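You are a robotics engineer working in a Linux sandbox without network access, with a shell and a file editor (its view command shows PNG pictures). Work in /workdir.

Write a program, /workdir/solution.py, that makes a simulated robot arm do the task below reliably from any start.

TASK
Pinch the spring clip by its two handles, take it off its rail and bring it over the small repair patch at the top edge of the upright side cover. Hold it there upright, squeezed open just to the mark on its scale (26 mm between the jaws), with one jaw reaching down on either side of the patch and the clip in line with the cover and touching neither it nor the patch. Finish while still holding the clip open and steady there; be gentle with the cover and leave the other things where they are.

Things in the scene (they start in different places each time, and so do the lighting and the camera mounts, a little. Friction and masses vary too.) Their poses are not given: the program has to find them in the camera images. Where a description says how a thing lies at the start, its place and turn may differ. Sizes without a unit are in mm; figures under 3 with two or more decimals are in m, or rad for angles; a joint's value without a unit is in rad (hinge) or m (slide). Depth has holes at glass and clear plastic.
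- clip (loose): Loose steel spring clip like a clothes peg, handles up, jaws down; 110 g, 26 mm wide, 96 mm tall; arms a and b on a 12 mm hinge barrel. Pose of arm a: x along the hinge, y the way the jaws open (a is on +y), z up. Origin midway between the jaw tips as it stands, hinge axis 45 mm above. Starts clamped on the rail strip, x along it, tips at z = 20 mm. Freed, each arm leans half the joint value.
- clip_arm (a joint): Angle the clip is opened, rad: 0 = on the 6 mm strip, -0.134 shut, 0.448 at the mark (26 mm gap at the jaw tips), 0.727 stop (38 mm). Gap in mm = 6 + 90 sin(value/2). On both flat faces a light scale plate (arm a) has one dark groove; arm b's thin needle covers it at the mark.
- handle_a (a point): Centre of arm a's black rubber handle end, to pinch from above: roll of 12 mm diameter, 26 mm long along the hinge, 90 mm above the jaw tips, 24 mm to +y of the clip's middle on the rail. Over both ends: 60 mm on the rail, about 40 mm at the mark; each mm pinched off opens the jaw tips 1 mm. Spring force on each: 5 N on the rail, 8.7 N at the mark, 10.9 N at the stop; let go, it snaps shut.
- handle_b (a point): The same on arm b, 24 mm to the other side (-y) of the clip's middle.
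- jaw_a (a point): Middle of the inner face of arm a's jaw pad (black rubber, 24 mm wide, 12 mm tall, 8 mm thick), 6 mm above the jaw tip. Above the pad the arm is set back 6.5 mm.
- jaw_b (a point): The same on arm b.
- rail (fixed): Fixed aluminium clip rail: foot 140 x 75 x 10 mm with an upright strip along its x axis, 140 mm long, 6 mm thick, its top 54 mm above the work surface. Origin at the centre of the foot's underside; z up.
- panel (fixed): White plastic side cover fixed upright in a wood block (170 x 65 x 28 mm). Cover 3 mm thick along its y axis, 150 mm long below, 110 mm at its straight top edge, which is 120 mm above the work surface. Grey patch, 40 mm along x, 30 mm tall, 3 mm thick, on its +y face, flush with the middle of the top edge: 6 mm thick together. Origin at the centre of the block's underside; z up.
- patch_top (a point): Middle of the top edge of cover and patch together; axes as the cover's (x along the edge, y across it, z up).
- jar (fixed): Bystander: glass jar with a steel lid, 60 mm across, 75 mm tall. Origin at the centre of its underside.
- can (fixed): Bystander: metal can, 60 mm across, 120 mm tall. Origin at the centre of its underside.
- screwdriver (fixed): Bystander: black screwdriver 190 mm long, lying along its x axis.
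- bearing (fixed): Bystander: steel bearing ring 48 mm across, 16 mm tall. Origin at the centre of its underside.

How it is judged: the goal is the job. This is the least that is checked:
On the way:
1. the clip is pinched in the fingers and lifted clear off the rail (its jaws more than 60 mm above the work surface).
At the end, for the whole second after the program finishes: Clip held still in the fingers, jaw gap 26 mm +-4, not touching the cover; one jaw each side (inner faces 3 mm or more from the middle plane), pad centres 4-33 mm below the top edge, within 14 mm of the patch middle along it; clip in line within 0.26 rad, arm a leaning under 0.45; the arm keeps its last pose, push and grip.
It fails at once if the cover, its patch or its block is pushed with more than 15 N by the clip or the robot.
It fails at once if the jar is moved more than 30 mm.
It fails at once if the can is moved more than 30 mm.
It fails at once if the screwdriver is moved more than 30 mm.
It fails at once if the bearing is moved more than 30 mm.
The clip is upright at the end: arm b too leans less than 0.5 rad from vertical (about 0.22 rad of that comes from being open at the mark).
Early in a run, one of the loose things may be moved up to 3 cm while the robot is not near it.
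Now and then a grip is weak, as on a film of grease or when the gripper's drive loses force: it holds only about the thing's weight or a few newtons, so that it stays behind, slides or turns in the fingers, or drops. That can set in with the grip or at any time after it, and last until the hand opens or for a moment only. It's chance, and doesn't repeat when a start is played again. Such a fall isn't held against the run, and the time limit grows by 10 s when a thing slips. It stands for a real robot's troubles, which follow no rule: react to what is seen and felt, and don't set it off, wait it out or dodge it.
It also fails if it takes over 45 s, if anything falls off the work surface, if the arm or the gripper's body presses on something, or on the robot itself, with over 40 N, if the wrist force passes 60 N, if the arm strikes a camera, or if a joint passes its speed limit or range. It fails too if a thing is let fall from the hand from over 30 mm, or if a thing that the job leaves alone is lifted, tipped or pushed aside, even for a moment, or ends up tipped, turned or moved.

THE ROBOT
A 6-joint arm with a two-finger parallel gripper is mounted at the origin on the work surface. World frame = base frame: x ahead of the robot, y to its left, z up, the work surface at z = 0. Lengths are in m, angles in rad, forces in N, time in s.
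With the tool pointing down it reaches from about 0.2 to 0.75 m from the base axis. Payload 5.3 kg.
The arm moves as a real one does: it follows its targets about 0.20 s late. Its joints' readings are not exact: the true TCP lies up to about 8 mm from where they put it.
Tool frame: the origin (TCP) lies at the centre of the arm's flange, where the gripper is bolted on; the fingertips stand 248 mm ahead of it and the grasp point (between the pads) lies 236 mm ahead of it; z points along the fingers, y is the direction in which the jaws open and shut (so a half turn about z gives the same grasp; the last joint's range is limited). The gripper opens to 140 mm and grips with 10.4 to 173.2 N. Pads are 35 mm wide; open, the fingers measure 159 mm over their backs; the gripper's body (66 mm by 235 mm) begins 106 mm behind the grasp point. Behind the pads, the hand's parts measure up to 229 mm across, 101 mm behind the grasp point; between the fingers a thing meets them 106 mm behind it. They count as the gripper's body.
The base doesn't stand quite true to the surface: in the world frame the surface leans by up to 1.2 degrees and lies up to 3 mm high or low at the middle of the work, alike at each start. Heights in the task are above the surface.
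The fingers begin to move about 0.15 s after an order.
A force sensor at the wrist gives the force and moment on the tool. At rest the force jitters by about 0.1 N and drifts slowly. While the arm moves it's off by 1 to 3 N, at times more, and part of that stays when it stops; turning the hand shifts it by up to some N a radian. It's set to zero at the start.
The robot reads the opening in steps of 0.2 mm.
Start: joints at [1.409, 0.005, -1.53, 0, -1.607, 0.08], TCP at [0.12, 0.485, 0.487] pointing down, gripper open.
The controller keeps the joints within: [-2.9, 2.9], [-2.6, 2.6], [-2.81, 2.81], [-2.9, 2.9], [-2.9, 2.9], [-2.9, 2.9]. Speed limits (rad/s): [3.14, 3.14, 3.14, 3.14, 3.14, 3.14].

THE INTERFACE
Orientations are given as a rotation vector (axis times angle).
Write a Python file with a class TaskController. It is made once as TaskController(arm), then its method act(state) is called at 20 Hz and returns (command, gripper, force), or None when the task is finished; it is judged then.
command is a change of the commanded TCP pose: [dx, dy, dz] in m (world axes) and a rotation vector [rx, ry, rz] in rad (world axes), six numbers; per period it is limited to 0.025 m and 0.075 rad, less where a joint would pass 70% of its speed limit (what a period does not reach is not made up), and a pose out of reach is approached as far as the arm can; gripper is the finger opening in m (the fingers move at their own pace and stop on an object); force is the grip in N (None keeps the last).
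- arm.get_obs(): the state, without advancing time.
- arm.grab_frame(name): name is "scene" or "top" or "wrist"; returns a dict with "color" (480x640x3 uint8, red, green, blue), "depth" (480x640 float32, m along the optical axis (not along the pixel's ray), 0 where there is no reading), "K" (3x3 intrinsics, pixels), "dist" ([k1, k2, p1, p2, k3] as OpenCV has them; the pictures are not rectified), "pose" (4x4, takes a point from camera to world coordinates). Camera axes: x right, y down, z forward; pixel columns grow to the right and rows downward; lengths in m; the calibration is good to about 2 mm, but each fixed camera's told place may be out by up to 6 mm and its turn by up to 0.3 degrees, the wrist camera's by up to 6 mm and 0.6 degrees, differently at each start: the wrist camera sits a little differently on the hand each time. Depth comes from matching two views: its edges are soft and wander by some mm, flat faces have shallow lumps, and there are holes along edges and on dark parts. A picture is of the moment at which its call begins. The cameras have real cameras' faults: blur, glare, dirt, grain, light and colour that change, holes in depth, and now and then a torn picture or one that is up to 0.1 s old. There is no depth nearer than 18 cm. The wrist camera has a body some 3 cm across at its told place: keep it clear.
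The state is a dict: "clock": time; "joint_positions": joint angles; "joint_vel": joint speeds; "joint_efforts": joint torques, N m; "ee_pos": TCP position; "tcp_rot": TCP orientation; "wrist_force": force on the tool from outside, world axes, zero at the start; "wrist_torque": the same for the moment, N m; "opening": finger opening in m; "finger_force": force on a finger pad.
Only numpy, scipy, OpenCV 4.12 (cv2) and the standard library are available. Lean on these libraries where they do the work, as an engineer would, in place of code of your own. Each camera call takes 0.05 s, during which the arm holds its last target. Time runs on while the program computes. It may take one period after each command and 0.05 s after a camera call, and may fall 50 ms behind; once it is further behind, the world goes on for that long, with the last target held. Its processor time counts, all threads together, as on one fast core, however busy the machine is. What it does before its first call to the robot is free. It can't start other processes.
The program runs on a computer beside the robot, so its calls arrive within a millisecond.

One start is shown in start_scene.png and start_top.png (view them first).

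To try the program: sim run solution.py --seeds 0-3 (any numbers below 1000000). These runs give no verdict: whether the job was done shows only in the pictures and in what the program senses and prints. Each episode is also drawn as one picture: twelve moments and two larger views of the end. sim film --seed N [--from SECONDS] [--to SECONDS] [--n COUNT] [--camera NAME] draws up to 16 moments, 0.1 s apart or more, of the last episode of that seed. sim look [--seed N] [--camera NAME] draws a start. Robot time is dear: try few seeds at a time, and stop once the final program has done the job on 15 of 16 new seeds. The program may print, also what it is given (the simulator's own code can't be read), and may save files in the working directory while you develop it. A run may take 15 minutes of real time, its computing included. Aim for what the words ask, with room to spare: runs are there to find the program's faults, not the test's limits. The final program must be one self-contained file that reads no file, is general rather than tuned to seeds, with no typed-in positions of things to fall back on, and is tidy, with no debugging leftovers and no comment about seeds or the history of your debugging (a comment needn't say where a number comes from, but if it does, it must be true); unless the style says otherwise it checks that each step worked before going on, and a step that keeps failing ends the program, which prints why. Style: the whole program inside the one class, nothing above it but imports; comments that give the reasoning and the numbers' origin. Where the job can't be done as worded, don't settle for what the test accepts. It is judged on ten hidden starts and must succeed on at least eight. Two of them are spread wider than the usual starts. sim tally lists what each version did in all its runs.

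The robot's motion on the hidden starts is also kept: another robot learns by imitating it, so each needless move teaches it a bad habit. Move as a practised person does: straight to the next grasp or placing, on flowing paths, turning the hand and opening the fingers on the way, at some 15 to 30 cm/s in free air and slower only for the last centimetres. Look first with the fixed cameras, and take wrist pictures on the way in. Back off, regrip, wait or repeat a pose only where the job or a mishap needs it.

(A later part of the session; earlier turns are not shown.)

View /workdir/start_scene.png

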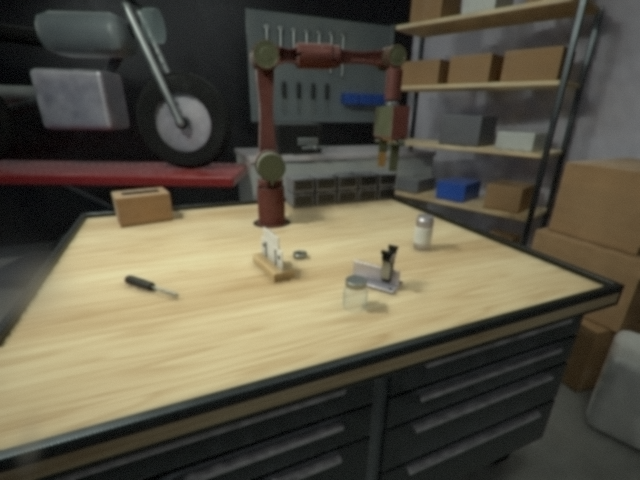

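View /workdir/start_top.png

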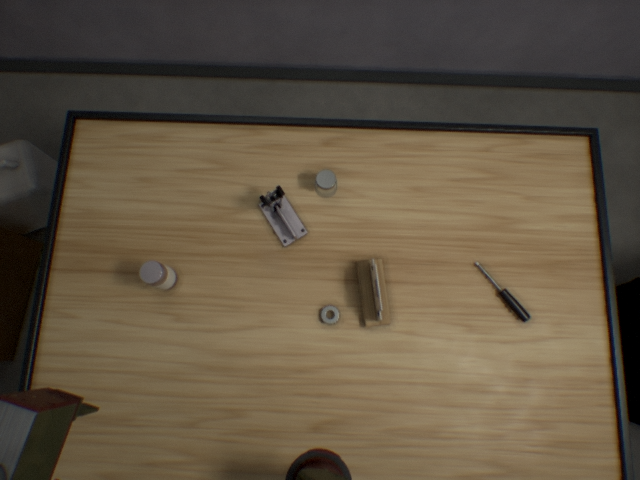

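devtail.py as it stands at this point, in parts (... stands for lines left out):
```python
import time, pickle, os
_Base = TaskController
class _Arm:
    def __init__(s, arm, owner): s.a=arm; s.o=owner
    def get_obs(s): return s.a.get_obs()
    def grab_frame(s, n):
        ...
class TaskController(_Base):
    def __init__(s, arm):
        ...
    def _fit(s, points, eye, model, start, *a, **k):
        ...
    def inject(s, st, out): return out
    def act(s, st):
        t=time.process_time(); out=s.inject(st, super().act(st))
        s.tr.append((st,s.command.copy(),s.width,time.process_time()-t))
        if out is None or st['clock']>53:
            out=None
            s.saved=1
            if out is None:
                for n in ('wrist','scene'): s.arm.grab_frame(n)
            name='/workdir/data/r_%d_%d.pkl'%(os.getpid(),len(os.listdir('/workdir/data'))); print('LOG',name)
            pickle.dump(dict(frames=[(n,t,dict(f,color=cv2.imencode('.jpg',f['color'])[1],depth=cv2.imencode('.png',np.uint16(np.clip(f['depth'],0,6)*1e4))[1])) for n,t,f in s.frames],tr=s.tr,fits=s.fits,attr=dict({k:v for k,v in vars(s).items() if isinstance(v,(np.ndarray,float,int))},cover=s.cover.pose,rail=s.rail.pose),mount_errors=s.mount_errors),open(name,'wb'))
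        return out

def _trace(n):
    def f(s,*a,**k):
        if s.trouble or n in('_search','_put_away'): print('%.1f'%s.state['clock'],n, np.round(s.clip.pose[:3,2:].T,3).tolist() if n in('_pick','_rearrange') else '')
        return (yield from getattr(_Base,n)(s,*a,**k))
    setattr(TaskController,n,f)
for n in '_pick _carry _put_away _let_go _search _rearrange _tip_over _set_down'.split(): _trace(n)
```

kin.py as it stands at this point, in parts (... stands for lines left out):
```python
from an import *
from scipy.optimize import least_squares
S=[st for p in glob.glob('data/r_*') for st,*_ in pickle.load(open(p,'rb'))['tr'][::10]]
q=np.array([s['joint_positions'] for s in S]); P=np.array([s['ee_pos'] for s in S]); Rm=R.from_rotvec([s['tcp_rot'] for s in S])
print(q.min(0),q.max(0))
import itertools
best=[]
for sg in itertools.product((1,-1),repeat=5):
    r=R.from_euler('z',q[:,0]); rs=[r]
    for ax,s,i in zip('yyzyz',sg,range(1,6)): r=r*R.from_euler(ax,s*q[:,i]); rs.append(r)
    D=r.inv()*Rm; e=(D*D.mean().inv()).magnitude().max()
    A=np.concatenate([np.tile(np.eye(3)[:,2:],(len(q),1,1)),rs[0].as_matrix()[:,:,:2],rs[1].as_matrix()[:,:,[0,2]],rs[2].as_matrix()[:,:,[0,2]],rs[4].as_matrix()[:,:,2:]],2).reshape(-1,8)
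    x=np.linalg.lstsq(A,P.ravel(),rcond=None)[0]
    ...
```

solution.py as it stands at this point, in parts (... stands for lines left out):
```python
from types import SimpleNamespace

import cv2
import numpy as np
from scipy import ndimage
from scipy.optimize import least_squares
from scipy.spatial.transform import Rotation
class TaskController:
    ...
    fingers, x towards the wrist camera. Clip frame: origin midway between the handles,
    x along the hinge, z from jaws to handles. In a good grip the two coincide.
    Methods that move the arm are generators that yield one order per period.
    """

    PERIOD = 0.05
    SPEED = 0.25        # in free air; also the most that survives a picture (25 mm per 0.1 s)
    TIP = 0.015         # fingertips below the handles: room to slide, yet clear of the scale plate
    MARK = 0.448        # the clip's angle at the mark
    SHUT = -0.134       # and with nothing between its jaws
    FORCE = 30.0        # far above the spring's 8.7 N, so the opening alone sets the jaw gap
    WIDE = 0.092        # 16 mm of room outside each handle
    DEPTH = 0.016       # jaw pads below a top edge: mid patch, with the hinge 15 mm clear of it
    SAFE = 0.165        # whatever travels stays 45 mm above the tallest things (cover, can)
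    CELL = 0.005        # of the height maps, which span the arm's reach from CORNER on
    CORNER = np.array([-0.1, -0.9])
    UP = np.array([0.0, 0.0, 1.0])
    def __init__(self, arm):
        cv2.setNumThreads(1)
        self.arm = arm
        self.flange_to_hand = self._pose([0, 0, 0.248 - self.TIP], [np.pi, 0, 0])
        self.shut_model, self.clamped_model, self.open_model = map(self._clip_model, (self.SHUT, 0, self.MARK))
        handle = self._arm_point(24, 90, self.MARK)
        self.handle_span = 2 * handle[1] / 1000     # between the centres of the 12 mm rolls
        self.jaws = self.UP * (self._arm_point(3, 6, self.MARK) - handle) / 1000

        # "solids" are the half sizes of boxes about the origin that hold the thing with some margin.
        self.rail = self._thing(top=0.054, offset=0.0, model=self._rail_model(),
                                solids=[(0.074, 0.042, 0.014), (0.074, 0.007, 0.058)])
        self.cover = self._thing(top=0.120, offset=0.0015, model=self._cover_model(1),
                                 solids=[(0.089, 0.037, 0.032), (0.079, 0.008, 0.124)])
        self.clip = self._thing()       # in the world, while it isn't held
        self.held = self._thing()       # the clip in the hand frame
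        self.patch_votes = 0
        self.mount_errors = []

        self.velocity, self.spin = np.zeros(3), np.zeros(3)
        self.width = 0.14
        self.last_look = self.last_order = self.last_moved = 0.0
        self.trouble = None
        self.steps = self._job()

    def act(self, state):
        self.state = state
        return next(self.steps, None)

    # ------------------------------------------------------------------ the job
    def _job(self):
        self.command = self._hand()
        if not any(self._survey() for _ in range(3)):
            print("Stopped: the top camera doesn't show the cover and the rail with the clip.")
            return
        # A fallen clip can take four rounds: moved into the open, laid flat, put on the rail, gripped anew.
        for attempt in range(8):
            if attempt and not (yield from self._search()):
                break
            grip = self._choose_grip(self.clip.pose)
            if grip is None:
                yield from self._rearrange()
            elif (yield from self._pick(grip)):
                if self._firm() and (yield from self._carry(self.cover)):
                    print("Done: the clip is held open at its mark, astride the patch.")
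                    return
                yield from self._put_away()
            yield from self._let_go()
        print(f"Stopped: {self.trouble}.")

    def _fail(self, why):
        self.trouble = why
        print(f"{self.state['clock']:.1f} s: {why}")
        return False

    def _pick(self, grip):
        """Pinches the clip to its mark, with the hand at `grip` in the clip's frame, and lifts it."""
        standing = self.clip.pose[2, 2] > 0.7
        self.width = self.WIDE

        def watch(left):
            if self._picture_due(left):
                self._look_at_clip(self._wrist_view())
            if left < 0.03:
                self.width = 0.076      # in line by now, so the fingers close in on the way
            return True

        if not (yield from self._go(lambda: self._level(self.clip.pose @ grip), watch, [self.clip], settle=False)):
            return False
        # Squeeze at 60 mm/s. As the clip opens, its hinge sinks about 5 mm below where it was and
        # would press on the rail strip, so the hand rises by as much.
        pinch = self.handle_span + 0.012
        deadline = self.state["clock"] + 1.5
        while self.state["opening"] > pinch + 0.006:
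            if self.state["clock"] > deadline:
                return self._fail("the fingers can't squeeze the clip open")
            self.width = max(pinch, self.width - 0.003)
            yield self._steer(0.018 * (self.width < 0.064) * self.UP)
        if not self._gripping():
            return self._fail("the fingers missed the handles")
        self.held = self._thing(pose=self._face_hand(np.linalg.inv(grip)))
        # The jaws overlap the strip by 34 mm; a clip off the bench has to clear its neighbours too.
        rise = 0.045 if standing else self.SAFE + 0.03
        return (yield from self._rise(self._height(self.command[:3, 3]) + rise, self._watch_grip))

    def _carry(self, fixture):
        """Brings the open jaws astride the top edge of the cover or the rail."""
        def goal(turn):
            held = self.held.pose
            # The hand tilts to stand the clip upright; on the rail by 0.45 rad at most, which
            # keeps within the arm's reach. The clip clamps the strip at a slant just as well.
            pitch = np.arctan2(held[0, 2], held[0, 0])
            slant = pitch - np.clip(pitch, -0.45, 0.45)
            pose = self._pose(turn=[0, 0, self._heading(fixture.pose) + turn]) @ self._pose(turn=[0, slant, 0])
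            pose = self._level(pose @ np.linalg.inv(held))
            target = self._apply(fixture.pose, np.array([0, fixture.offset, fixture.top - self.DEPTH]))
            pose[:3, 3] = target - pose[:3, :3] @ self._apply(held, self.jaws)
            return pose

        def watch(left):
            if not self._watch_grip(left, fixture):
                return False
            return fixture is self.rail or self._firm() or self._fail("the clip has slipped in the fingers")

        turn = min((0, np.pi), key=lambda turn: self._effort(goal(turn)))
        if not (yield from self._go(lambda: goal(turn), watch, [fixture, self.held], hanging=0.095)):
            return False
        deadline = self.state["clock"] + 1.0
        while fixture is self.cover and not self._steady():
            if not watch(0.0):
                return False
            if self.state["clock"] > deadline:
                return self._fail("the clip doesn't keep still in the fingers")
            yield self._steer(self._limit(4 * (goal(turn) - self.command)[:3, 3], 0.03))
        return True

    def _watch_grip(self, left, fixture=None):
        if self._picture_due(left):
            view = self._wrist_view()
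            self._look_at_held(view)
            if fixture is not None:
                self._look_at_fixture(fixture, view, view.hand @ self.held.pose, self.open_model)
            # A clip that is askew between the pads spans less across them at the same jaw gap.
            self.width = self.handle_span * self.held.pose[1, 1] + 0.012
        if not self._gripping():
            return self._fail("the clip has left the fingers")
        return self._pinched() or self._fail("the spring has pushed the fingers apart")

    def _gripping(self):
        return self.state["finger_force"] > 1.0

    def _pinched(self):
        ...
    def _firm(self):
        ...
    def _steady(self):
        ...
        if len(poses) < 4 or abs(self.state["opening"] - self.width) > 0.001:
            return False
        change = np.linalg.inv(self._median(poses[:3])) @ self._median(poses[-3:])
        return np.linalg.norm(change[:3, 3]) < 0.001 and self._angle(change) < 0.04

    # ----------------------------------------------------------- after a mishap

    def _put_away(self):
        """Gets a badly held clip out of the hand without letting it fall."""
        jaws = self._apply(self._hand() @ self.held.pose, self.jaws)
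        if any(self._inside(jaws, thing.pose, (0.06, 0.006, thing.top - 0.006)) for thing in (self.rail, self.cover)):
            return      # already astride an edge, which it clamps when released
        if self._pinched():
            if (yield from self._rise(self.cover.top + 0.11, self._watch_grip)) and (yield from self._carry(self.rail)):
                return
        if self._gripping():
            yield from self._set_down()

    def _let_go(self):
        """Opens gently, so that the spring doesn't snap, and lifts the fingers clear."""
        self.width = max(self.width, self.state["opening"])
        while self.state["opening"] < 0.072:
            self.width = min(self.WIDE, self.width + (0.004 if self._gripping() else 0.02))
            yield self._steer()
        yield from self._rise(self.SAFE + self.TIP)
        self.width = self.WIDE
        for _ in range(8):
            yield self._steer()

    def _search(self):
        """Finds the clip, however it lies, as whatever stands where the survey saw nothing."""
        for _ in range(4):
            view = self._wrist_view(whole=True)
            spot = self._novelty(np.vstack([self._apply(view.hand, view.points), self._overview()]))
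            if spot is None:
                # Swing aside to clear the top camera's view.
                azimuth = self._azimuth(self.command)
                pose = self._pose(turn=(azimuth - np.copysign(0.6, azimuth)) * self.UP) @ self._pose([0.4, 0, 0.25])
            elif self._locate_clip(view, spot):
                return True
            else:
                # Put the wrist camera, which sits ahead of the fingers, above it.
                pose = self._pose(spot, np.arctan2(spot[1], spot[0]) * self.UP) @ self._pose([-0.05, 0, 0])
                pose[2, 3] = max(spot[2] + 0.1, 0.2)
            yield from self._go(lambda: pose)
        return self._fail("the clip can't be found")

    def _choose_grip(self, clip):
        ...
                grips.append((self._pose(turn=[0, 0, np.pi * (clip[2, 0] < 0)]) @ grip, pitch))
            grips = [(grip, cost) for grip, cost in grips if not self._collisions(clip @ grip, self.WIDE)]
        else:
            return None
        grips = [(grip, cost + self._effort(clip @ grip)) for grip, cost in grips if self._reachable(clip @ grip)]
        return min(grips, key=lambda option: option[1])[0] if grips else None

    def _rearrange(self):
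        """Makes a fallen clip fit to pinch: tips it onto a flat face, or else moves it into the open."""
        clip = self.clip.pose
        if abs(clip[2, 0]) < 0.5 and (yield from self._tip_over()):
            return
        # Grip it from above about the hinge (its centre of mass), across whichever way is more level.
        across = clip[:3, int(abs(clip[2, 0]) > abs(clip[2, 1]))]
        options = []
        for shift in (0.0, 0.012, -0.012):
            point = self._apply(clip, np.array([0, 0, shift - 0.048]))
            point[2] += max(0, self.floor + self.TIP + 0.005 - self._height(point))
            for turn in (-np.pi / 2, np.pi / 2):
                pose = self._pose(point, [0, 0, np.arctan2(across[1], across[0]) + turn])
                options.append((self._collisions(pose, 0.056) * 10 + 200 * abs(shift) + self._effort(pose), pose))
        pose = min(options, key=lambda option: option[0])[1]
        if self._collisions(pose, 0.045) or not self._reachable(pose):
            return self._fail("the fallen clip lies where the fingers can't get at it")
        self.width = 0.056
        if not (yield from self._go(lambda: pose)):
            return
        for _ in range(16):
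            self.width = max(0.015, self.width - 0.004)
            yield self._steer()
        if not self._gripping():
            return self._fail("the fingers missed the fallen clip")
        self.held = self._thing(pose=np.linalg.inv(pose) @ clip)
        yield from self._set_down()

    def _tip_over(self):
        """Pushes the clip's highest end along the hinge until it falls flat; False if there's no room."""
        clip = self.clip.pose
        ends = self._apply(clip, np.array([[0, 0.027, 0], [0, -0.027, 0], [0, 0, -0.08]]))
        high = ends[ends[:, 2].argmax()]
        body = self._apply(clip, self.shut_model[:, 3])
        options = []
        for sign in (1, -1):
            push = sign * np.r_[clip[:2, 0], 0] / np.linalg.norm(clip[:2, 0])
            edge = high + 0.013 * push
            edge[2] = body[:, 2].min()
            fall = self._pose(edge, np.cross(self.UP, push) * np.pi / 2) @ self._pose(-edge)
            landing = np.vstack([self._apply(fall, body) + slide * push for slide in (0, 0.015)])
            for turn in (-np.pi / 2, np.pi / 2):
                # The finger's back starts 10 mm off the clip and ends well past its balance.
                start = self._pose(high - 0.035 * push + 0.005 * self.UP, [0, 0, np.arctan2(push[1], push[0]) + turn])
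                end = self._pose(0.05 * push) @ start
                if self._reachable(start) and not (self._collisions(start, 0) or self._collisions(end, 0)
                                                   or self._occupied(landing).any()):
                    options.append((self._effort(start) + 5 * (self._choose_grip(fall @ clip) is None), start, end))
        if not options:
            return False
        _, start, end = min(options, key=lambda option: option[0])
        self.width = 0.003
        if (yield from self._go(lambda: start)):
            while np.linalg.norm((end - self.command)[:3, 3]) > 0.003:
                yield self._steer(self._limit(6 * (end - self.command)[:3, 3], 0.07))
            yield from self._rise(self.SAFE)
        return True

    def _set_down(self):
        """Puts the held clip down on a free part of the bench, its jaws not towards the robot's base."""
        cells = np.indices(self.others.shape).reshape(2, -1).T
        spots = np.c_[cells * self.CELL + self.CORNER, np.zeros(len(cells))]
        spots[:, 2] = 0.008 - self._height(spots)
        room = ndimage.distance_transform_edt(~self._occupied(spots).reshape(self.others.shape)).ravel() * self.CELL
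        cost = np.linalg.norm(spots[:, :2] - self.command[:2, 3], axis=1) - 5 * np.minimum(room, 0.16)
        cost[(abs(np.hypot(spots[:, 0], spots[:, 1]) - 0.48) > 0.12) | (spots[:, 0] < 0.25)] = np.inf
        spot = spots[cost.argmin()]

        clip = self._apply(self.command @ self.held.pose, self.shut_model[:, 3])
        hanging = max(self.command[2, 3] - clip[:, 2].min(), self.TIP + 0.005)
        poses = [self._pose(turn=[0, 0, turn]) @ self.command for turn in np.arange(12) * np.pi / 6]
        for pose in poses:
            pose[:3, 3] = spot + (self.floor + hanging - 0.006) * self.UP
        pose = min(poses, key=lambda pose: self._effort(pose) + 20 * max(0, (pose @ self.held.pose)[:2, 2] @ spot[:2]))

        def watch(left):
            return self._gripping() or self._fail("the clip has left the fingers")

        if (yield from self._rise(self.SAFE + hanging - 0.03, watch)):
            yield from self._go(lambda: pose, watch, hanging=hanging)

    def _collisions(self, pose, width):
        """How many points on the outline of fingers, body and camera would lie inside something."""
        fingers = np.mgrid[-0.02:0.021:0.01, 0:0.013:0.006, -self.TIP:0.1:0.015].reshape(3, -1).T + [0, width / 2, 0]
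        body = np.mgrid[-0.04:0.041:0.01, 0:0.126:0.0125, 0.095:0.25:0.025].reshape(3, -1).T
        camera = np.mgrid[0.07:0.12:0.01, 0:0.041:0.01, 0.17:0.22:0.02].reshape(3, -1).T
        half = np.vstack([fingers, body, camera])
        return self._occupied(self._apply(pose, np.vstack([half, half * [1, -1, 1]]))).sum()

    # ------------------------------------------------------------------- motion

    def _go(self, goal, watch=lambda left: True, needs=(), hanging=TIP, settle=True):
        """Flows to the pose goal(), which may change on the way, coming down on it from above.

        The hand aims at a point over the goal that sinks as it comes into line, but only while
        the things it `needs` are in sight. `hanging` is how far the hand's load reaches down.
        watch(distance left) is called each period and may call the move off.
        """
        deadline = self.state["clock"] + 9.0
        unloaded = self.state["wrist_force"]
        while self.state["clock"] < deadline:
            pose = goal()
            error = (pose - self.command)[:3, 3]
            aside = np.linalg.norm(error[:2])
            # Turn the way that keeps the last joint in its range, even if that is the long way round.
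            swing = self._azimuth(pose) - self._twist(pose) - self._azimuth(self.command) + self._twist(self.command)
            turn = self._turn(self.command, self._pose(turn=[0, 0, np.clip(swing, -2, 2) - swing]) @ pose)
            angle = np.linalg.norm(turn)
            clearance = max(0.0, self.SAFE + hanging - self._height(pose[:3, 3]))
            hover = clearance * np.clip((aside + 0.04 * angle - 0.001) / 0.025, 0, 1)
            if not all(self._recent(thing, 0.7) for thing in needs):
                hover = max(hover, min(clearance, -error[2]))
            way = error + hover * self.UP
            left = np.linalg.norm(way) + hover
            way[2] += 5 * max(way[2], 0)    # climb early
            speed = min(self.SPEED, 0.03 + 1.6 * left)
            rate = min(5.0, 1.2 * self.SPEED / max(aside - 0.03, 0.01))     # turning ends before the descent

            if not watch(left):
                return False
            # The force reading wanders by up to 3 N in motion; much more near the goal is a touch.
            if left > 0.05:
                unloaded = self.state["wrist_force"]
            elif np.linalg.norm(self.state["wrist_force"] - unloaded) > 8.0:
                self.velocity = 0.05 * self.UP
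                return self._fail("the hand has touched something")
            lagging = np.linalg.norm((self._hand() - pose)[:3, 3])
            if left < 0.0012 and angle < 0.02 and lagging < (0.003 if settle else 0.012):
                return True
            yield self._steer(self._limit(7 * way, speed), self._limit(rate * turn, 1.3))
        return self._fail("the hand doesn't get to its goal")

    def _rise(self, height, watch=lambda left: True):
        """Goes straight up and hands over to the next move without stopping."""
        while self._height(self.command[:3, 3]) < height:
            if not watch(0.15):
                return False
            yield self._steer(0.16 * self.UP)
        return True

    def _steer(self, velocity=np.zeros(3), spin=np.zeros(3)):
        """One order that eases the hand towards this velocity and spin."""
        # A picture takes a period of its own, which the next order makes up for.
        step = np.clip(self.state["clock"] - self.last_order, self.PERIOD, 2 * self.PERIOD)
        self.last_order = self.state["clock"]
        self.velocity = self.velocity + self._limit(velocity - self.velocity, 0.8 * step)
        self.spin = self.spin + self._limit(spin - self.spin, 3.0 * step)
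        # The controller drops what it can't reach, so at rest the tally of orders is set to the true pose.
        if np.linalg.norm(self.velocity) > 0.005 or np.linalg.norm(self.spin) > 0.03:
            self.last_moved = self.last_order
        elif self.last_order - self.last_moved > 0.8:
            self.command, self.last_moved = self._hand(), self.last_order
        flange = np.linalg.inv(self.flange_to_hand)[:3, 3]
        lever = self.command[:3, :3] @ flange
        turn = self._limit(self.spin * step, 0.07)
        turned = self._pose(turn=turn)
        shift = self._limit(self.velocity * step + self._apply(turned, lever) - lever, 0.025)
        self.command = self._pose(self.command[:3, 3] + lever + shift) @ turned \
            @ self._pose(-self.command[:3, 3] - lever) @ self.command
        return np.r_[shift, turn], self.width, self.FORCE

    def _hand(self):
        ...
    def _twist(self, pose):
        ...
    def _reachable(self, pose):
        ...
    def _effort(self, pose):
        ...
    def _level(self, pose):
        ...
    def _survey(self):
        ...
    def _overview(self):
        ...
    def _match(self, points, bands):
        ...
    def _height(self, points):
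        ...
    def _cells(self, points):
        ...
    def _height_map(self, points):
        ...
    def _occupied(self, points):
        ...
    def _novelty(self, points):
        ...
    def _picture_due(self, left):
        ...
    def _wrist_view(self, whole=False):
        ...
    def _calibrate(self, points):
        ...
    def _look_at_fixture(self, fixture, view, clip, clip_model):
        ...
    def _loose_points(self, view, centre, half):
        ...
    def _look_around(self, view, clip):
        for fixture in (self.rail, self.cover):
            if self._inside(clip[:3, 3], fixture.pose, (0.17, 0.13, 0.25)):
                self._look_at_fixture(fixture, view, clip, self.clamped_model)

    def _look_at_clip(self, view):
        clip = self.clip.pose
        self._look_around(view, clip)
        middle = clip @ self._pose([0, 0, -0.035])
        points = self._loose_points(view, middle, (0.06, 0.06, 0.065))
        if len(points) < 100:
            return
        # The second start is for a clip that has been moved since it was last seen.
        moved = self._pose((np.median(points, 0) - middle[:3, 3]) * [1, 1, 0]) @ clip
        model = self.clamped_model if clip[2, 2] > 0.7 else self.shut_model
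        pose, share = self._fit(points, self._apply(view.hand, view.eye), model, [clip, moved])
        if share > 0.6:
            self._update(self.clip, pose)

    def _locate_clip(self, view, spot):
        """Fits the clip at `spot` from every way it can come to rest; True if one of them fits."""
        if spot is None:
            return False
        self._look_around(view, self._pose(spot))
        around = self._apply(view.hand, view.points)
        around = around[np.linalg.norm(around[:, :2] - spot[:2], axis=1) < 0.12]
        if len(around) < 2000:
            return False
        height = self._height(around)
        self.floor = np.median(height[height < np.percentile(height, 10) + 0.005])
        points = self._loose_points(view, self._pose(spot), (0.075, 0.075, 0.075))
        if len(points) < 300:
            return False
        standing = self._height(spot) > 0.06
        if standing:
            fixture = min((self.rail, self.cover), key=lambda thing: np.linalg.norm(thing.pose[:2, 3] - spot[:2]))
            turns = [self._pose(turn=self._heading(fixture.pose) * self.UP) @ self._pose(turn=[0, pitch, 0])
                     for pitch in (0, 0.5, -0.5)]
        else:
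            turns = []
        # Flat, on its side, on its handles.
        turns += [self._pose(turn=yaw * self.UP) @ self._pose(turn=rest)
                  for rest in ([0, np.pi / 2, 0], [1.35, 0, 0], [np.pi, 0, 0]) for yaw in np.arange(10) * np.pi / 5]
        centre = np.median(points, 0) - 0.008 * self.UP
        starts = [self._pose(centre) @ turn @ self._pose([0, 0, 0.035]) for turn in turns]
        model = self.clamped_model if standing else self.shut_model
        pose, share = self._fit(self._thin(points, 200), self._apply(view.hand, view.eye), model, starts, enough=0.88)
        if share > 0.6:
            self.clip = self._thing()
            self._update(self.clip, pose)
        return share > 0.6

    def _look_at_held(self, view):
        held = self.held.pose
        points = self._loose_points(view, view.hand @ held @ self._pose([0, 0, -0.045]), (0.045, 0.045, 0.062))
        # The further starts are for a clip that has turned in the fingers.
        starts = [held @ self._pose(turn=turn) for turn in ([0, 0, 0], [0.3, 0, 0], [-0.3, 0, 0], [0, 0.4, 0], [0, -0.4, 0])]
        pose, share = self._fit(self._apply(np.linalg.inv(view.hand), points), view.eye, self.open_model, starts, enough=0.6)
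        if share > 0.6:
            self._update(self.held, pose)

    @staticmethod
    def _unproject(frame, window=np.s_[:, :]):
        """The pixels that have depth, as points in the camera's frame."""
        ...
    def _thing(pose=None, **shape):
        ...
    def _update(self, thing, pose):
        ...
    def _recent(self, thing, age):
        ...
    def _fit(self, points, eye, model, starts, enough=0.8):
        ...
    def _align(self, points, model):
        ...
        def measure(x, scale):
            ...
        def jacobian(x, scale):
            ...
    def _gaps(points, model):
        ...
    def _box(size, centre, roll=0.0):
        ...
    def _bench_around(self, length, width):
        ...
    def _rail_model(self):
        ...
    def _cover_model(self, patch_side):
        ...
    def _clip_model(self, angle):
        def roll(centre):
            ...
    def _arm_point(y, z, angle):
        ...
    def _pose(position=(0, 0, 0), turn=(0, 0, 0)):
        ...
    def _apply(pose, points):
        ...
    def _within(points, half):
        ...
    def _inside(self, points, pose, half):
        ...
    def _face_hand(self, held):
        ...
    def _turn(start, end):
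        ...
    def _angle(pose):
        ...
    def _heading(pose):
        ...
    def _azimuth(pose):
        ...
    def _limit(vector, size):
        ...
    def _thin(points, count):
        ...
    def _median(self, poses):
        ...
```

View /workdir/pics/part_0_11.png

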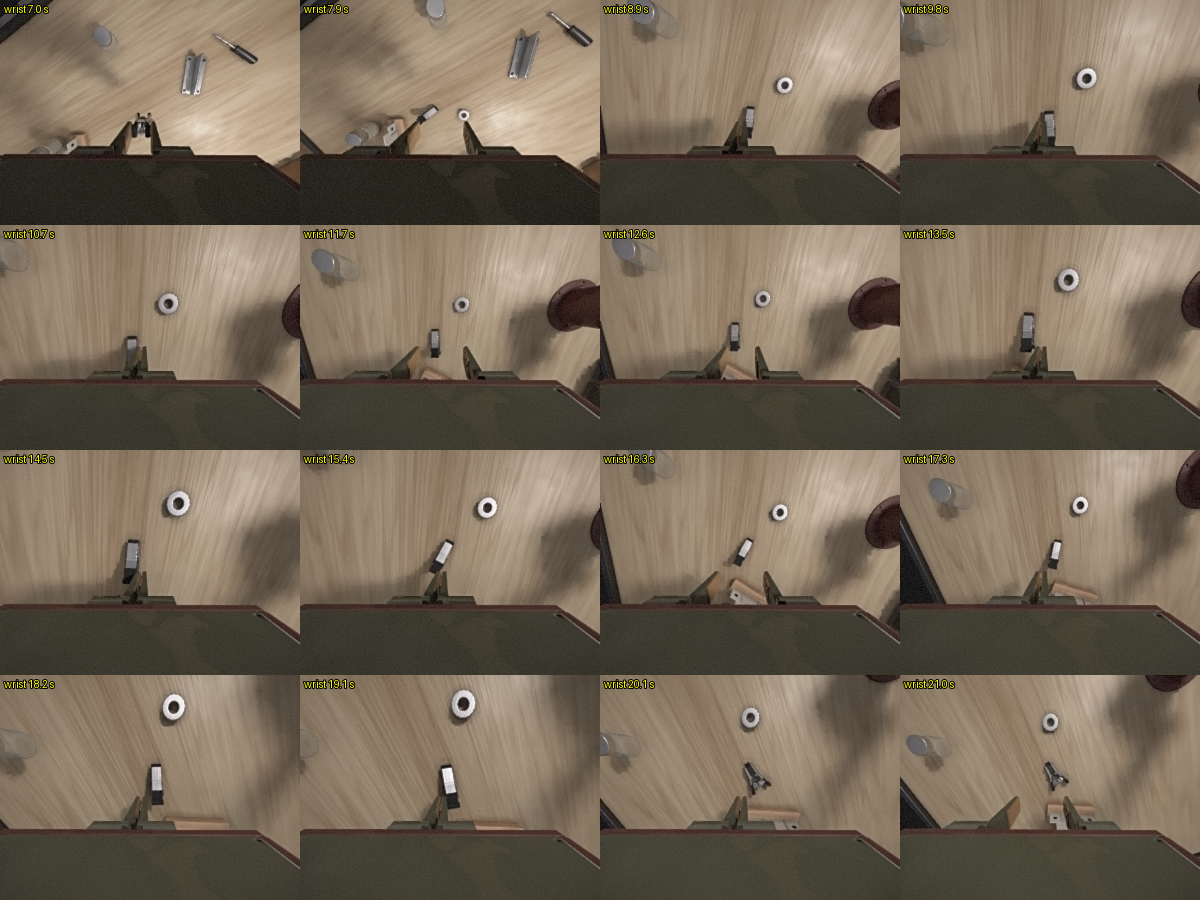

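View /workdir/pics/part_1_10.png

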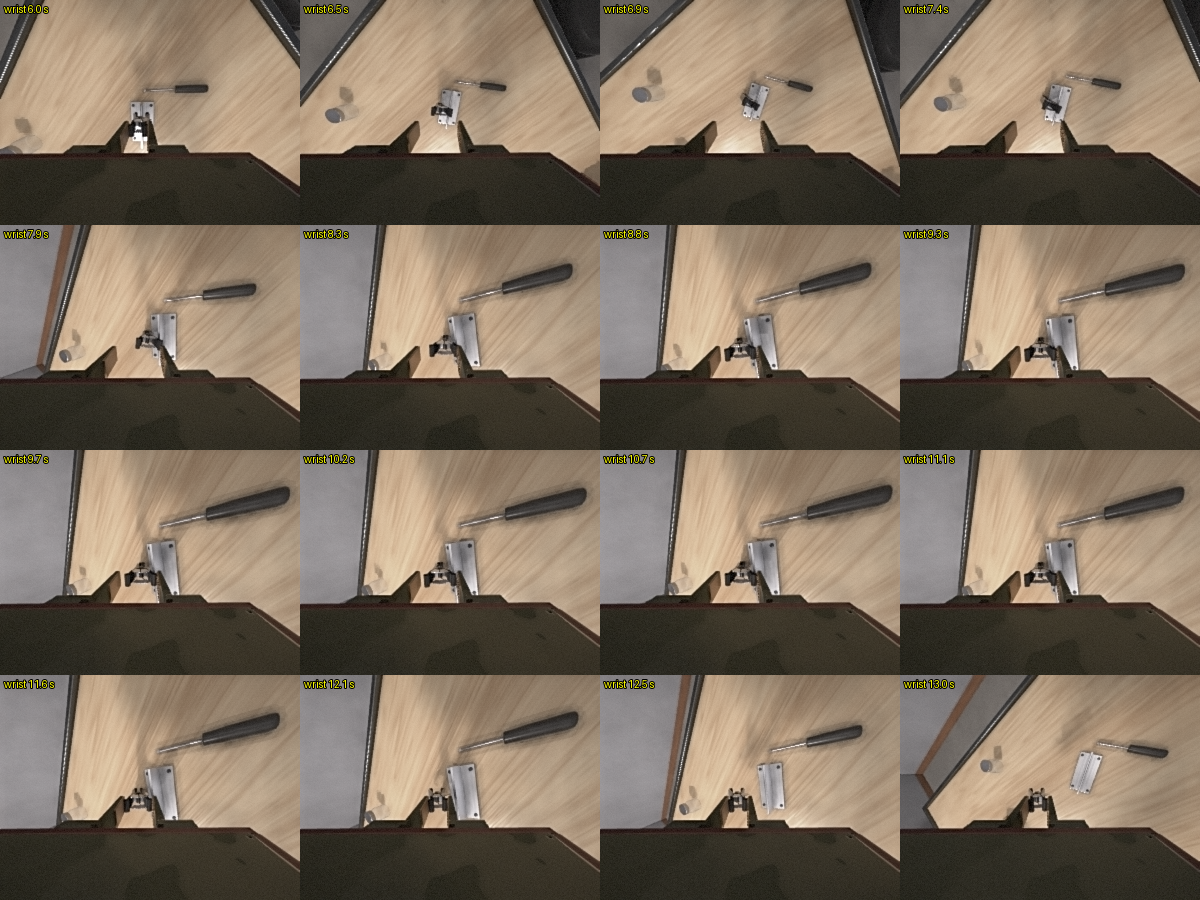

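```bash
cd /workdir; python3 - <<'E'
s=open('solution.py').read()
def rep(a,b,n=1):
    global s
    assert s.count(a)>=1,a
    s=s.replace(a,b)
def between(a,b,new):
    global s
    i=s.index(a);j=s.index(b,i); s=s[:i]+new+s[j:]
rep('''            elif (yield from self._pick(grip)):
                if self._firm() and (yield from self._carry(self.cover)):
                    print("Done: the clip is held open at its mark, astride the patch.")
                    return
                yield from self._put_away()
''','''            elif (yield from self._pinch(grip)) and (yield from self._deliver()):
                print("Done: the clip is held open at its mark, astride the patch.")
                return
''')
rep('''        self.state = state
''','''        self.state = state
        if state["finger_force"] > 1.0:
            self.last_felt = state["clock"]
''')
rep("        self.trouble = None\n","        self.last_felt = -1.0\n        self.creeping = False\n        self.trouble = None\n")
rep("self.clip = self._thing()       # in the world, while it isn't held\n        self.held = self._thing()       # the clip in the hand frame","self.clip = self._thing(model=self.clamped_model)   # in the world, while it isn't held\n        self.held = self._thing()                           # the clip in the hand frame")
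between("    def _pick(","        # Squeeze at",'''    def _pinch(self, grip):
        """Pinches the clip open, with the hand at `grip` in the clip's frame."""
        def watch(left):
            if left < 0.03:
                self.width = 0.078      # in line by now, so the fingers close in on the way
            return self._watch_clip(left)

        self.width = self.WIDE
        if not (yield from self._go(lambda: self._level(self.clip.pose @ grip), watch, [self.clip], lag=0.012)):
            return False
''')
between("        # The jaws overlap the strip","    def _carry",'''        self.creeping = False
        return True

    def _deliver(self):
        """Takes the pinched clip to the cover. If the grip is poor, leaves it where it can be let go."""
        def regained():
            return self._pinched() and self._firm() and not self.creeping

        for attempt in range(5):
            if not self._gripping() or (attempt and not regained() and self._astride()):
                return False        # lost, or round an edge that it will clamp when released
            if not self._pinched():
                # With its jaws shut it can't go back on the rail.
                if (yield from self._set_down(until=self._pinched)):
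                    return False
            elif not (yield from self._lift()):
                continue
            elif regained():
                if (yield from self._carry(self.cover)):
                    return True
            elif (yield from self._carry(self.rail)):
                return False
        if self._gripping() and not self._astride():
            yield from self._set_down()
        return False

    def _lift(self):
        """Goes straight up until the jaw tips are clear of what they stand on or astride."""
        jaws = self._apply(self.command @ self.held.pose, self.jaws)
        near = [thing.top for thing in (self.rail, self.cover) if self._inside(jaws, thing.pose, (0.09, 0.02, 0.2))]
        # Off the bench, the clip has to clear its neighbours before it swings upright.
        lying = self._height(jaws) - self.floor < 0.05 and abs((self.command @ self.held.pose)[2, 2]) < 0.7
        clear = near[0] + 0.018 if near and not lying else self.SAFE - 0.02
        return (yield from self._rise(self._height(self.command[:3, 3]) + clear + self.floor - self._height(jaws),
                                      self._watch_grip))

    def _astride(self):
        """Whether the jaws will be round the rail strip or the cover once the hand has come to rest."""
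        jaws = self._apply(self.command @ self.held.pose, self.jaws)
        jaws += self.velocity * np.linalg.norm(self.velocity) / (2 * self.ACCELERATION)
        return any(self._inside(jaws, thing.pose, (0.065, 0.006, thing.top - 0.005)) for thing in (self.rail, self.cover))

''')
rep('''    TIP = 0.015 ''','''    ACCELERATION = 0.8
    TIP = 0.015 ''')
rep("velocity - self.velocity, 0.8 * step","velocity - self.velocity, self.ACCELERATION * step")
rep('''        def goal(turn):
            held''','''        # The patch is in the middle of the cover; on the rail the nearest place will do.
        along = np.clip(self._apply(np.linalg.inv(fixture.pose), self.command[:3, 3])[0], -fixture.play, fixture.play)

        def goal(turn):
            held''')
rep("np.array([0, fixture.offset,","np.array([along, fixture.offset,")
rep("top=0.054, offset=0.0,","top=0.054, offset=0.0, play=0.04,");rep("top=0.120, offset=0.0015,","top=0.120, offset=0.0015, play=0.0,")
rep('''                return self._fail("the clip doesn't keep still''','''                self.creeping = True
                return self._fail("the clip doesn't keep still''')
rep('''    def _watch_grip(''','''    def _watch_clip(self, left):
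        # No corrections in the last centimetre, so that the hand comes to rest.
        if left > 0.01 and self._picture_due(left):
            self._look_at_clip(self._wrist_view())
        return True

    def _watch_grip(''')
rep('''        return self.state["finger_force"] > 1.0
''','''        """Something presses on the pads, or holds a weak drive's fingers apart."""
        return self.state["clock"] - self.last_felt < 0.12 or self.state["opening"] > self.width + 0.007
''')
between("    def _put_away","    def _let_go","")
rep("        yield from self._rise(self.SAFE + self.TIP)\n","        yield from self._rise(np.clip(self._height(self.command[:3, 3]) + 0.03, self.SAFE, 0.23))\n")
rep('''            elif self._locate_clip(view, spot):
                return True
''','''            elif self._locate_clip(view, spot):
                # It may still have been tumbling, so a second picture has to agree.
                found = self.clip.pose
                yield self._steer()
                if self._look_at_clip(self._wrist_view(whole=True)) \\
                        and np.linalg.norm((self.clip.fits[-1][1] - found)[:3, 3]) < 0.008:
                    return True
                continue
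''')
rep("        for _ in range(4):\n            view","        for _ in range(5):\n            view")
rep('''options.append((self._collisions(pose, 0.056) * 10 + 200 * abs(shift) + self._effort(pose), pose))''','''# With the wrist camera towards the jaws, the hand already faces the way it will pinch.
                backwards = pose[:3, 0] @ clip[:3, 2] > 0
                cost = 10 * self._collisions(pose, 0.056) + 200 * abs(shift) + self._effort(pose) + np.pi * backwards
                options.append((cost, pose))''')
rep('''        if not (yield from self._go(lambda: pose)):
            return
''','''        grip = np.linalg.inv(clip) @ pose
        if not (yield from self._go(lambda: self._pose((self.clip.pose @ grip - pose)[:3, 3]) @ pose, self._watch_clip)):
            return
''')
rep("self.held = self._thing(pose=np.linalg.inv(pose) @ clip)","self.held = self._thing(pose=np.linalg.inv(self.command) @ self.clip.pose)")
rep('''                # The finger's back starts 10 mm off the clip and ends well past its balance.
                start = self._pose(high - 0.035 * push + 0.005 * self.UP,''','''                # The finger's back starts 10 mm off the clip and ends well past its balance. It rises
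                # as it pushes, or its friction would hold the clip down and slide it along.
                start = self._pose(high - 0.035 * push - 0.002 * self.UP,''')
rep("end = self._pose(0.05 * push) @ start","end = self._pose(0.055 * push + 0.024 * self.UP) @ start")
rep('''> 0.003:
                yield self._steer(self._limit(6 * (end - self.command)[:3, 3], 0.07))
            yield from self._rise(self.SAFE)
''','''> 0.005:
                yield self._steer(self._limit(8 * (end - self.command)[:3, 3], 0.09))
            yield from self._rise(self.SAFE)
''')
rep("def _set_down(self):","def _set_down(self, until=lambda: False):")
rep('''            return self._gripping() or self._fail("the clip has left the fingers")

        if (yield from self._rise(self.SAFE + hanging - 0.03, watch)):
            yield from self._go(lambda: pose, watch, hanging=hanging)
''','''            return (self._gripping() or self._fail("the clip has left the fingers")) and not until()

        if (yield from self._rise(self.SAFE + hanging - 0.03, watch)):
            yield from self._go(lambda: pose, watch, hanging=hanging)
        # Feeling the bench a little early ends the move just as well.
        return self.command[2, 3] < pose[2, 3] + 0.02
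''')
rep("hanging=TIP, settle=True)","hanging=TIP, lag=0.003)")
rep("lagging < (0.003 if settle else 0.012)","lagging < lag")
rep("watch(distance left) is called each period and may call the move off.","watch(distance left) is called each period and may call the move off. The move is over\n        when the arm, which follows late, is within `lag` of the goal.")
rep("clearance = max(0.0, self.SAFE","clearance = max(0.04, self.SAFE")
rep("0.04 * angle - 0.001) / 0.025","0.04 * angle - 0.0015) / 0.025")
rep("if not watch(left):\n                return False\n            # The force","if not watch(left + 0.1 * max(0.0, angle - 0.2)):\n                return False\n            # The force")
rep("self._steer(0.16 * self.UP)","self._steer(0.15 * self.UP)")
rep("self._look_at_fixture(fixture, view, clip, self.clamped_model)","self._look_at_fixture(fixture, view, clip, self.clip.model)")
between("        if len(points) < 100:\n            return\n","    def _locate_clip",'''        if len(points) < 100:
            return False
        # The second start is for a clip that has been moved since it was last seen.
        moved = self._pose((np.median(points, 0) - middle[:3, 3]) * [1, 1, 0]) @ clip
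        pose, share = self._fit(points, self._apply(view.hand, view.eye), self.clip.model, [clip, moved])
        if share > 0.6:
            self._update(self.clip, pose)
        return share > 0.6

''')
between("        standing = self._height(spot)","    def _look_at_held",'''        centre = np.median(points, 0) - 0.008 * self.UP
        eye = self._apply(view.hand, view.eye)

        def fit(model, yaws, rests):
            starts = [self._pose(centre, yaw * self.UP) @ self._pose(turn=rest) @ self._pose([0, 0, 0.035])
                      for rest in rests for yaw in yaws]
            return (*self._fit(self._thin(points, 200), eye, model, starts, enough=0.87), model)

        # Standing: clamped on an edge, or shut and leaning on it. Fallen: flat, on its side, on its handles.
        fixture = min((self.rail, self.cover), key=lambda thing: np.linalg.norm(thing.pose[:2, 3] - spot[:2]))
        leans = [[0, 0, 0], [0, 0.5, 0], [0, -0.5, 0], [0.5, 0, 0], [-0.5, 0, 0]]
        fits = [fit(model, [self._heading(fixture.pose)], leans) for model in (self.clamped_model, self.shut_model)]
        if max(share for _, share, _ in fits) < 0.8:
            fits.append(fit(self.shut_model, np.arange(8) * np.pi / 4, [[0, np.pi / 2, 0], [1.35, 0, 0], [np.pi, 0, 0]]))
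        pose, share, model = max(fits, key=lambda fit: fit[1])
        if share > 0.6:
            self.clip = self._thing(model=model)
            self._update(self.clip, pose)
        return share > 0.6

''')
open('solution.py','w').write(s)
s=open('devtail.py').read()
s=s.replace("'_pick _carry _put_away","'_pinch _carry _lift").replace("('_pick',","('_pinch',").replace("st['clock']>53","st['clock']>LIMIT").replace("_Base = ","LIMIT=54\n_Base = ")
open('devtail.py','w').write(s)
E
echo "LIMIT=43" >> drop.py; cat solution.py devtail.py drop.py > dev.py; sim run dev.py --seeds 10,11,14,15 | tee out.txt
```

```text
seed 10: ran (41.87 s, 1.97 s of it while the program computed)
  peaks (forces smoothed over 0.04 s; joint_speed as a share of its limit): {'wrist_N': 3.5, 'joint_speed': 0.41}
  printed:
    drop at 6.509404752107949
    6.8 s: the spring has pushed the fingers apart
    6.8 _set_down 
    7.2 s: the clip has left the fingers
    7.2 _let_go 
    8.0 _search 
    8.3 _rearrange [[0.085, 0.96, 0.267], [0.54, -0.019, 0.039]]
    8.3 _tip_over 
    11.9 _let_go 
    13.1 _search 
    13.5 _rearrange [[-0.434, 0.865, 0.253], [0.504, -0.019, 0.04]]
    13.5 _tip_over 
    16.5 _let_go 
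    17.7 _search 
    18.1 _rearrange [[-0.774, 0.582, 0.249], [0.474, -0.036, 0.04]]
    18.1 _tip_over 
    21.0 _let_go 
    22.2 _search 
    22.6 _rearrange [[-0.955, 0.162, 0.25], [0.455, -0.065, 0.04]]
    22.6 _tip_over 
    25.6 _let_go 
    26.7 _search 
    27.1 _rearrange [[-0.921, -0.297, 0.251], [0.452, -0.102, 0.04]]
    27.1 _tip_over 
    30.0 _let_go 
    31.2 _search 
    31.6 _rearrange [[-0.845, -0.465, 0.264], [0.452, -0.116, 0.041]]
    31.6 _tip_over 
    34.6 _let_go 
    35.8 _search 
    36.2 _rearrange [[-0.749, -0.61, 0.258], [0.457, -0.128, 0.04]]
    36.2 _tip_over 
    39.2 _let_go 
    Stopped: the clip has left the fingers.
    LOG /workdir/data/r_1554_28.pkl
seed 11: ran (30.62 s, 0.77 s of it while the program computed)
  peaks (forces smoothed over 0.04 s; joint_speed as a share of its limit): {'wrist_N': 3.58, 'joint_speed': 0.61}
  printed:
    drop at 5.8831063698636115
    6.2 s: the spring has pushed the fingers apart
    6.2 _set_down 
    6.5 s: the clip has left the fingers
    6.5 _let_go 
    7.3 _search 
    7.7 _rearrange [[0.277, 0.933, 0.229], [0.517, -0.081, 0.039]]
    7.7 _tip_over 
    11.4 _let_go 
    12.5 _search 
    12.9 _pinch [[0.667, 0.745, 0.011], [0.58, -0.102, 0.021]]
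    17.6 _lift 
    18.5 _carry 
    21.4 _let_go 
    22.8 _search 
    22.9 _pinch [[-0.394, 0.271, 0.878], [0.432, -0.245, 0.123]]
    25.1 _lift 
    25.3 _carry 
    Done: the clip is held open at its mark, astride the patch.
    LOG /workdir/data/r_1552_29.pkl
seed 14: ran (27.81 s, 0.76 s of it while the program computed)
  peaks (forces smoothed over 0.04 s; joint_speed as a share of its limit): {'wrist_N': 3.75, 'joint_speed': 0.64}
  printed:
    drop at 5.7366365218741215
    6.0 s: the spring has pushed the fingers apart
    6.0 _set_down 
    6.4 s: the clip has left the fingers
    6.4 _let_go 
    7.2 _search 
    7.6 _rearrange [[0.186, -0.951, 0.248], [0.615, 0.07, 0.04]]
    7.6 _tip_over 
    11.4 _let_go 
    12.5 _search 
    12.9 _pinch [[-0.127, -0.992, 0.004], [0.562, 0.058, 0.02]]
    15.6 _lift 
    16.5 _carry 
    19.3 _let_go 
    20.6 _search 
    20.8 _pinch [[-0.455, -0.143, 0.879], [0.466, 0.236, 0.122]]
    23.0 _lift 
    23.2 _carry 
    Done: the clip is held open at its mark, astride the patch.
    LOG /workdir/data/r_1556_30.pkl
seed 15: ran (14.96 s, 1.96 s of it while the program computed)
  peaks (forces smoothed over 0.04 s; joint_speed as a share of its limit): {'wrist_N': 3.35, 'joint_speed': 0.23}
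  printed:
    drop at 5.961520970609012
    6.3 s: the spring has pushed the fingers apart
    6.3 _set_down 
    6.7 s: the clip has left the fingers
    6.7 _let_go 
    7.4 _search 
    7.8 _rearrange [[-0.356, 0.92, 0.164], [0.437, 0.049, 0.036]]
    7.8 s: the fallen clip lies where the fingers can't get at it
    7.8 _let_go 
    8.3 _search 
    8.7 _rearrange [[-0.353, 0.919, 0.173], [0.438, 0.048, 0.036]]
    8.7 s: the fallen clip lies where the fingers can't get at it
    8.7 _let_go 
    9.1 _search 
    9.6 _rearrange [[-0.359, 0.918, 0.169], [0.438, 0.048, 0.036]]
    9.6 s: the fallen clip lies where the fingers can't get at it
    9.6 _let_go 
    10.0 _search 
    10.4 _rearrange [[-0.356, 0.92, 0.166], [0.438, 0.048, 0.035]]
    10.4 s: the fallen clip lies where the fingers can't get at it
    10.4 _let_go 
    10.9 _search 
    11.3 _rearrange [[-0.353, 0.922, 0.159], [0.438, 0.048, 0.036]]
    11.3 s: the fallen clip lies where the fingers can't get at it
    11.3 _let_go 
    11.8 _search 
    12.2 _rearrange [[-0.356, 0.919, 0.172], [0.437, 0.048, 0.036]]
    12.2 s: the fallen clip lies where the fingers can't get at it
    12.2 _let_go 
    12.6 _search 
    13.0 _rearrange [[-0.349, 0.922, 0.166], [0.438, 0.048, 0.036]]
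    13.0 s: the fallen clip lies where the fingers can't get at it
    13.0 _let_go 
    Stopped: the fallen clip lies where the fingers can't get at it.
    LOG /workdir/data/r_1558_27.pkl
seed 10 drawn, picture: /workdir/pics/film_33_10.png
seed 11 drawn, picture: /workdir/pics/film_33_11.png
seed 14 drawn, picture: /workdir/pics/film_33_14.png
seed 15 drawn, picture: /workdir/pics/film_33_15.png
4 run
```

```bash
cd /workdir; python3 - <<'E'
s=open('solution.py').read()
def rep(a,b,n=1):
    global s
    assert s.count(a)>=1,a
    s=s.replace(a,b)
def between(a,b,new):
    global s
    i=s.index(a);j=s.index(b,i); s=s[:i]+new+s[j:]
between("    def _rearrange","    def _collisions",'''    def _rearrange(self):
        """Picks up a fallen clip that can't be pinched as it lies, and lays it flat in the open."""
        clip = self.clip.pose
        flat = abs(clip[2, 0]) > abs(clip[2, 1])
        across = clip[:3, int(flat)]
        # Grip from above near the hinge, its centre of mass. Across the flat faces the fingertips
        # go only as deep as the hinge, so that they clear the bench when the hand tilts.
        options = []
        for shift, lift, turn in itertools.product((0, 0.012, -0.012), (0, 0.006), (-np.pi / 2, np.pi / 2)):
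            point = self._apply(clip, np.array([0, 0, shift - (0.052 if flat else 0.038)]))
            pose = self._pose(point + (lift + (0.008 if flat else self.TIP - 0.002)) * self.UP,
                              (np.arctan2(across[1], across[0]) + turn) * self.UP)
            # With the wrist camera towards the jaws, the hand already faces the way it will pinch.
            backwards = pose[:3, 0] @ clip[:3, 2] > 0
            options.append((10 * self._collisions(pose, 0.052) + 200 * (abs(shift) + lift)
                            + self._effort(pose) + np.pi * backwards, pose))
        pose = min(options, key=lambda option: option[0])[1]
        if self._collisions(pose, 0.042) or not self._reachable(pose):
            return self._fail("the fallen clip lies where the fingers can't get at it")
        grip = np.linalg.inv(clip) @ pose
        self.width = 0.052
        if not (yield from self._go(lambda: self._pose((self.clip.pose @ grip - pose)[:3, 3]) @ pose,
                                    self._watch_clip, lag=0.012)):
            return False
        self.release = 0.042 if not flat else 0.052
        for _ in range(12):
            self.width = max(0.015, self.width - 0.005)
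            yield self._steer()
        if not self._gripping():
            return self._fail("the fingers missed the fallen clip")
        self.held = self._thing(pose=np.linalg.inv(self.command) @ self.clip.pose)
        return (yield from self._set_down())

    def _set_down(self, until=lambda: False):
        """Lowers the held clip onto a free part of the bench, so that it will lie flat when released."""
        def watch(left):
            return (self._gripping() or self._fail("the clip has left the fingers")) and not until()

        pose, hanging = self._resting_place()
        if (yield from self._rise(self.SAFE + hanging - 0.04, watch)):
            yield from self._go(lambda: pose, watch, hanging=hanging, lag=0.006)
        return self.command[2, 3] < pose[2, 3] + 0.02     # feeling the bench a little early will do too

    def _resting_place(self):
        """The hand's pose for setting the clip down, and how far the clip then reaches below the hand."""
        cells = np.indices(self.others.shape).reshape(2, -1).T
        spots = np.c_[cells * self.CELL + self.CORNER, np.zeros(len(cells))]
        spots[:, 2] = self.floor - self._height(spots)
        free = ~self._occupied(spots + 0.005 * self.UP).reshape(self.others.shape)
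        room = ndimage.distance_transform_edt(free).ravel() * self.CELL
        spots = spots[(cells % 8 == 0).all(1) & (room > 0.09) & (spots[:, 0] > 0.2)
                      & (abs(np.hypot(spots[:, 0], spots[:, 1]) - 0.48) < 0.13)]

        # On an edge the clip balances at a tilt of about 0.5 rad; from 0.7 it falls onto its flat face.
        hinge = (self.command @ self.held.pose)[:3, 0]
        axis = np.cross(hinge, self.UP) / np.linalg.norm(hinge[:2])
        options = []
        for tilt in (0.0,) if abs(hinge[2]) > 0.8 else (0.7, -0.7):
            for yaw in np.arange(12) * np.pi / 6:
                pose = self._pose(turn=yaw * self.UP) @ self._pose(turn=tilt * axis) @ self.command
                pose[:3, 3] = 0
                clip = self._apply(pose @ self.held.pose, self.shut_model[:, 3])
                hanging = max(0.002 - clip[:, 2].min(), self.TIP + 0.005)
                edge = clip[clip[:, 2].argmin()]
                hinge_then = (pose @ self.held.pose)[:3, 0]
                fall = np.cross(hinge_then, self.UP) * np.sign(hinge_then[2])
                fall *= np.arccos(min(abs(hinge_then[2]), 1.0)) / (np.linalg.norm(fall) + 1e-9)
                rest = self._pose(edge, fall) @ self._pose(-edge) @ pose @ self.held.pose
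                for spot in spots:
                    move = self._pose(spot + hanging * self.UP)
                    cost = 5 * np.linalg.norm(spot[:2] - self.command[:2, 3]) + self._effort(move @ pose)
                    options.append((cost, move @ pose, move @ rest, hanging))
        options.sort(key=lambda option: option[0])

        def fits(pose):
            return not any(self._collisions(self._pose(-0.01 * self.UP) @ pose @ self._pose(back * self.UP), 0.06)
                           for back in (0.0, 0.04))

        # The nearest place that has room for the hand, both now and for the pinch that follows.
        good = (option for option in options[:400] if fits(option[1]) and self._choose_grip(option[2]) is not None)
        _, pose, _, hanging = next(good, None) or next((option for option in options if fits(option[1])), options[0])
        return pose, hanging

''')
rep("from types","import itertools\nfrom types")
between("    def _let_go","    def _search",'''    def _let_go(self):
        """Opens gently, so that the spring doesn't snap, and draws the fingers back and up."""
        self.width = max(self.width, self.state["opening"])
        deadline = self.state["clock"] + 1.5
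        while self.state["opening"] < self.release - 0.003 and self.state["clock"] < deadline:
            self.width = min(self.release, self.width + (0.004 if self._gripping() else 0.02))
            yield self._steer()
        height = self._height(self.command[:3, 3])
        yield from self._rise(min(height + 0.03, 0.23), direction=self.command[:3, 2])
        self.width = self.WIDE
        yield from self._rise(self.SAFE)
        for _ in range(6):
            yield self._steer()

''')
rep('''    def _rise(self, height, watch=lambda left: True):
        """Goes straight up''','''    def _rise(self, height, watch=lambda left: True, direction=UP):
        """Goes up in a straight line''')
rep("self._steer(0.15 * self.UP)","self._steer(0.15 * direction)")
rep("        self.width = self.WIDE\n        if not (yield from self._go(lambda: self._level","        self.width, self.release = self.WIDE, 0.078\n        if not (yield from self._go(lambda: self._level")
rep("        self.release = 0.042 if not flat else 0.052\n","")
rep("        self.width = 0.052\n","        self.width, self.release = 0.052, 0.052 if flat else 0.042\n")
rep("        self.width = 0.14\n","        self.width = self.release = 0.14    # the opening ordered, and the one that frees what is held\n")
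rep("# A fallen clip can take four rounds: moved into the open, laid flat, put on the rail, gripped anew.\n        for attempt in range(8)","# A fallen clip takes up to three rounds: laid flat in the open, put on the rail, pinched anew.\n        for attempt in range(7)")
open('solution.py','w').write(s)
s=open('devtail.py').read()
s=s.replace(" _tip_over","")
open('devtail.py','w').write(s)
E
cat solution.py devtail.py drop.py > dev.py; sim run dev.py --seeds 10,15,16,17 | tee out.txt
```

```text
seed 10: ran (45.11 s, 1.21 s of it while the program computed)
  peaks (forces smoothed over 0.04 s; joint_speed as a share of its limit): {'wrist_N': 4.91, 'joint_speed': 0.59}
  printed:
    drop at 6.509404752107949
    6.8 s: the spring has pushed the fingers apart
    6.8 _set_down 
    7.2 s: the clip has left the fingers
    7.2 _let_go 
    7.8 _search 
    8.3 _rearrange [[0.087, 0.961, 0.261], [0.539, -0.018, 0.041]]
    11.3 _set_down 
    14.3 _let_go 
    16.0 _search 
    16.5 _pinch [[0.283, 0.959, 0.029], [0.564, -0.021, 0.019]]
    19.1 _lift 
    20.0 _carry 
    29.0 s: the hand doesn't get to its goal
    29.0 _lift 
    29.3 _carry 
    38.3 s: the hand doesn't get to its goal
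    38.3 _lift 
    38.4 _carry 
    LOG /workdir/data/r_15368_34.pkl
seed 15: ran (30.02 s, 0.77 s of it while the program computed)
  peaks (forces smoothed over 0.04 s; joint_speed as a share of its limit): {'wrist_N': 15.61, 'joint_speed': 0.49}
  printed:
    drop at 5.961520970609012
    6.3 s: the spring has pushed the fingers apart
    6.3 _set_down 
    6.7 s: the clip has left the fingers
    6.7 _let_go 
    7.3 _search 
    7.7 _rearrange [[-0.352, 0.921, 0.168], [0.437, 0.049, 0.036]]
    10.1 _set_down 
    13.6 _let_go 
    15.2 _search 
    15.7 _pinch [[-0.754, 0.657, 0.013], [0.298, 0.223, 0.022]]
    18.3 _lift 
    19.2 _carry 
    22.6 _let_go 
    23.9 _search 
    24.0 _pinch [[-0.211, 0.254, 0.944], [0.459, -0.131, 0.128]]
    26.0 _lift 
    26.2 _carry 
    Done: the clip is held open at its mark, astride the patch.
    LOG /workdir/data/r_15371_32.pkl
seed 16: ran (10.04 s, 0.09 s of it while the program computed)
  peaks (forces smoothed over 0.04 s; joint_speed as a share of its limit): {'wrist_N': 13.42, 'joint_speed': 0.35}
  printed:
    drop at 5.821085677942794
    6.2 s: the spring has pushed the fingers apart
    6.2 _set_down 
    6.5 _lift 
    6.5 _carry 
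    Done: the clip is held open at its mark, astride the patch.
    LOG /workdir/data/r_15373_31.pkl
seed 17: ran (40.03 s, 1.03 s of it while the program computed)
  peaks (forces smoothed over 0.04 s; joint_speed as a share of its limit): {'wrist_N': 4.86, 'joint_speed': 0.58}
  printed:
    drop at 6.124582158350938
    6.4 s: the spring has pushed the fingers apart
    6.4 _set_down 
    6.8 s: the clip has left the fingers
    6.8 _let_go 
    7.5 _search 
    7.9 _rearrange [[0.31, 0.951, 0.013], [0.553, 0.148, 0.021]]
    11.2 _set_down 
    14.2 _let_go 
    15.9 _search 
    16.4 _pinch [[0.294, 0.956, 0.002], [0.555, 0.07, 0.021]]
    18.9 _lift 
    19.8 _carry 
    28.8 s: the hand doesn't get to its goal
    28.8 _lift 
    28.8 _carry 
    31.1 _let_go 
    32.4 _search 
    32.6 _pinch [[-0.695, 0.051, 0.717], [0.511, -0.178, 0.109]]
    35.1 _lift 
    35.3 _carry 
    Done: the clip is held open at its mark, astride the patch.
    LOG /workdir/data/r_15372_33.pkl
seed 10 drawn, picture: /workdir/pics/film_37_10.png
seed 15 drawn, picture: /workdir/pics/film_37_15.png
seed 16 drawn, picture: /workdir/pics/film_37_16.png
seed 17 drawn, picture: /workdir/pics/film_37_17.png
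4 run
```

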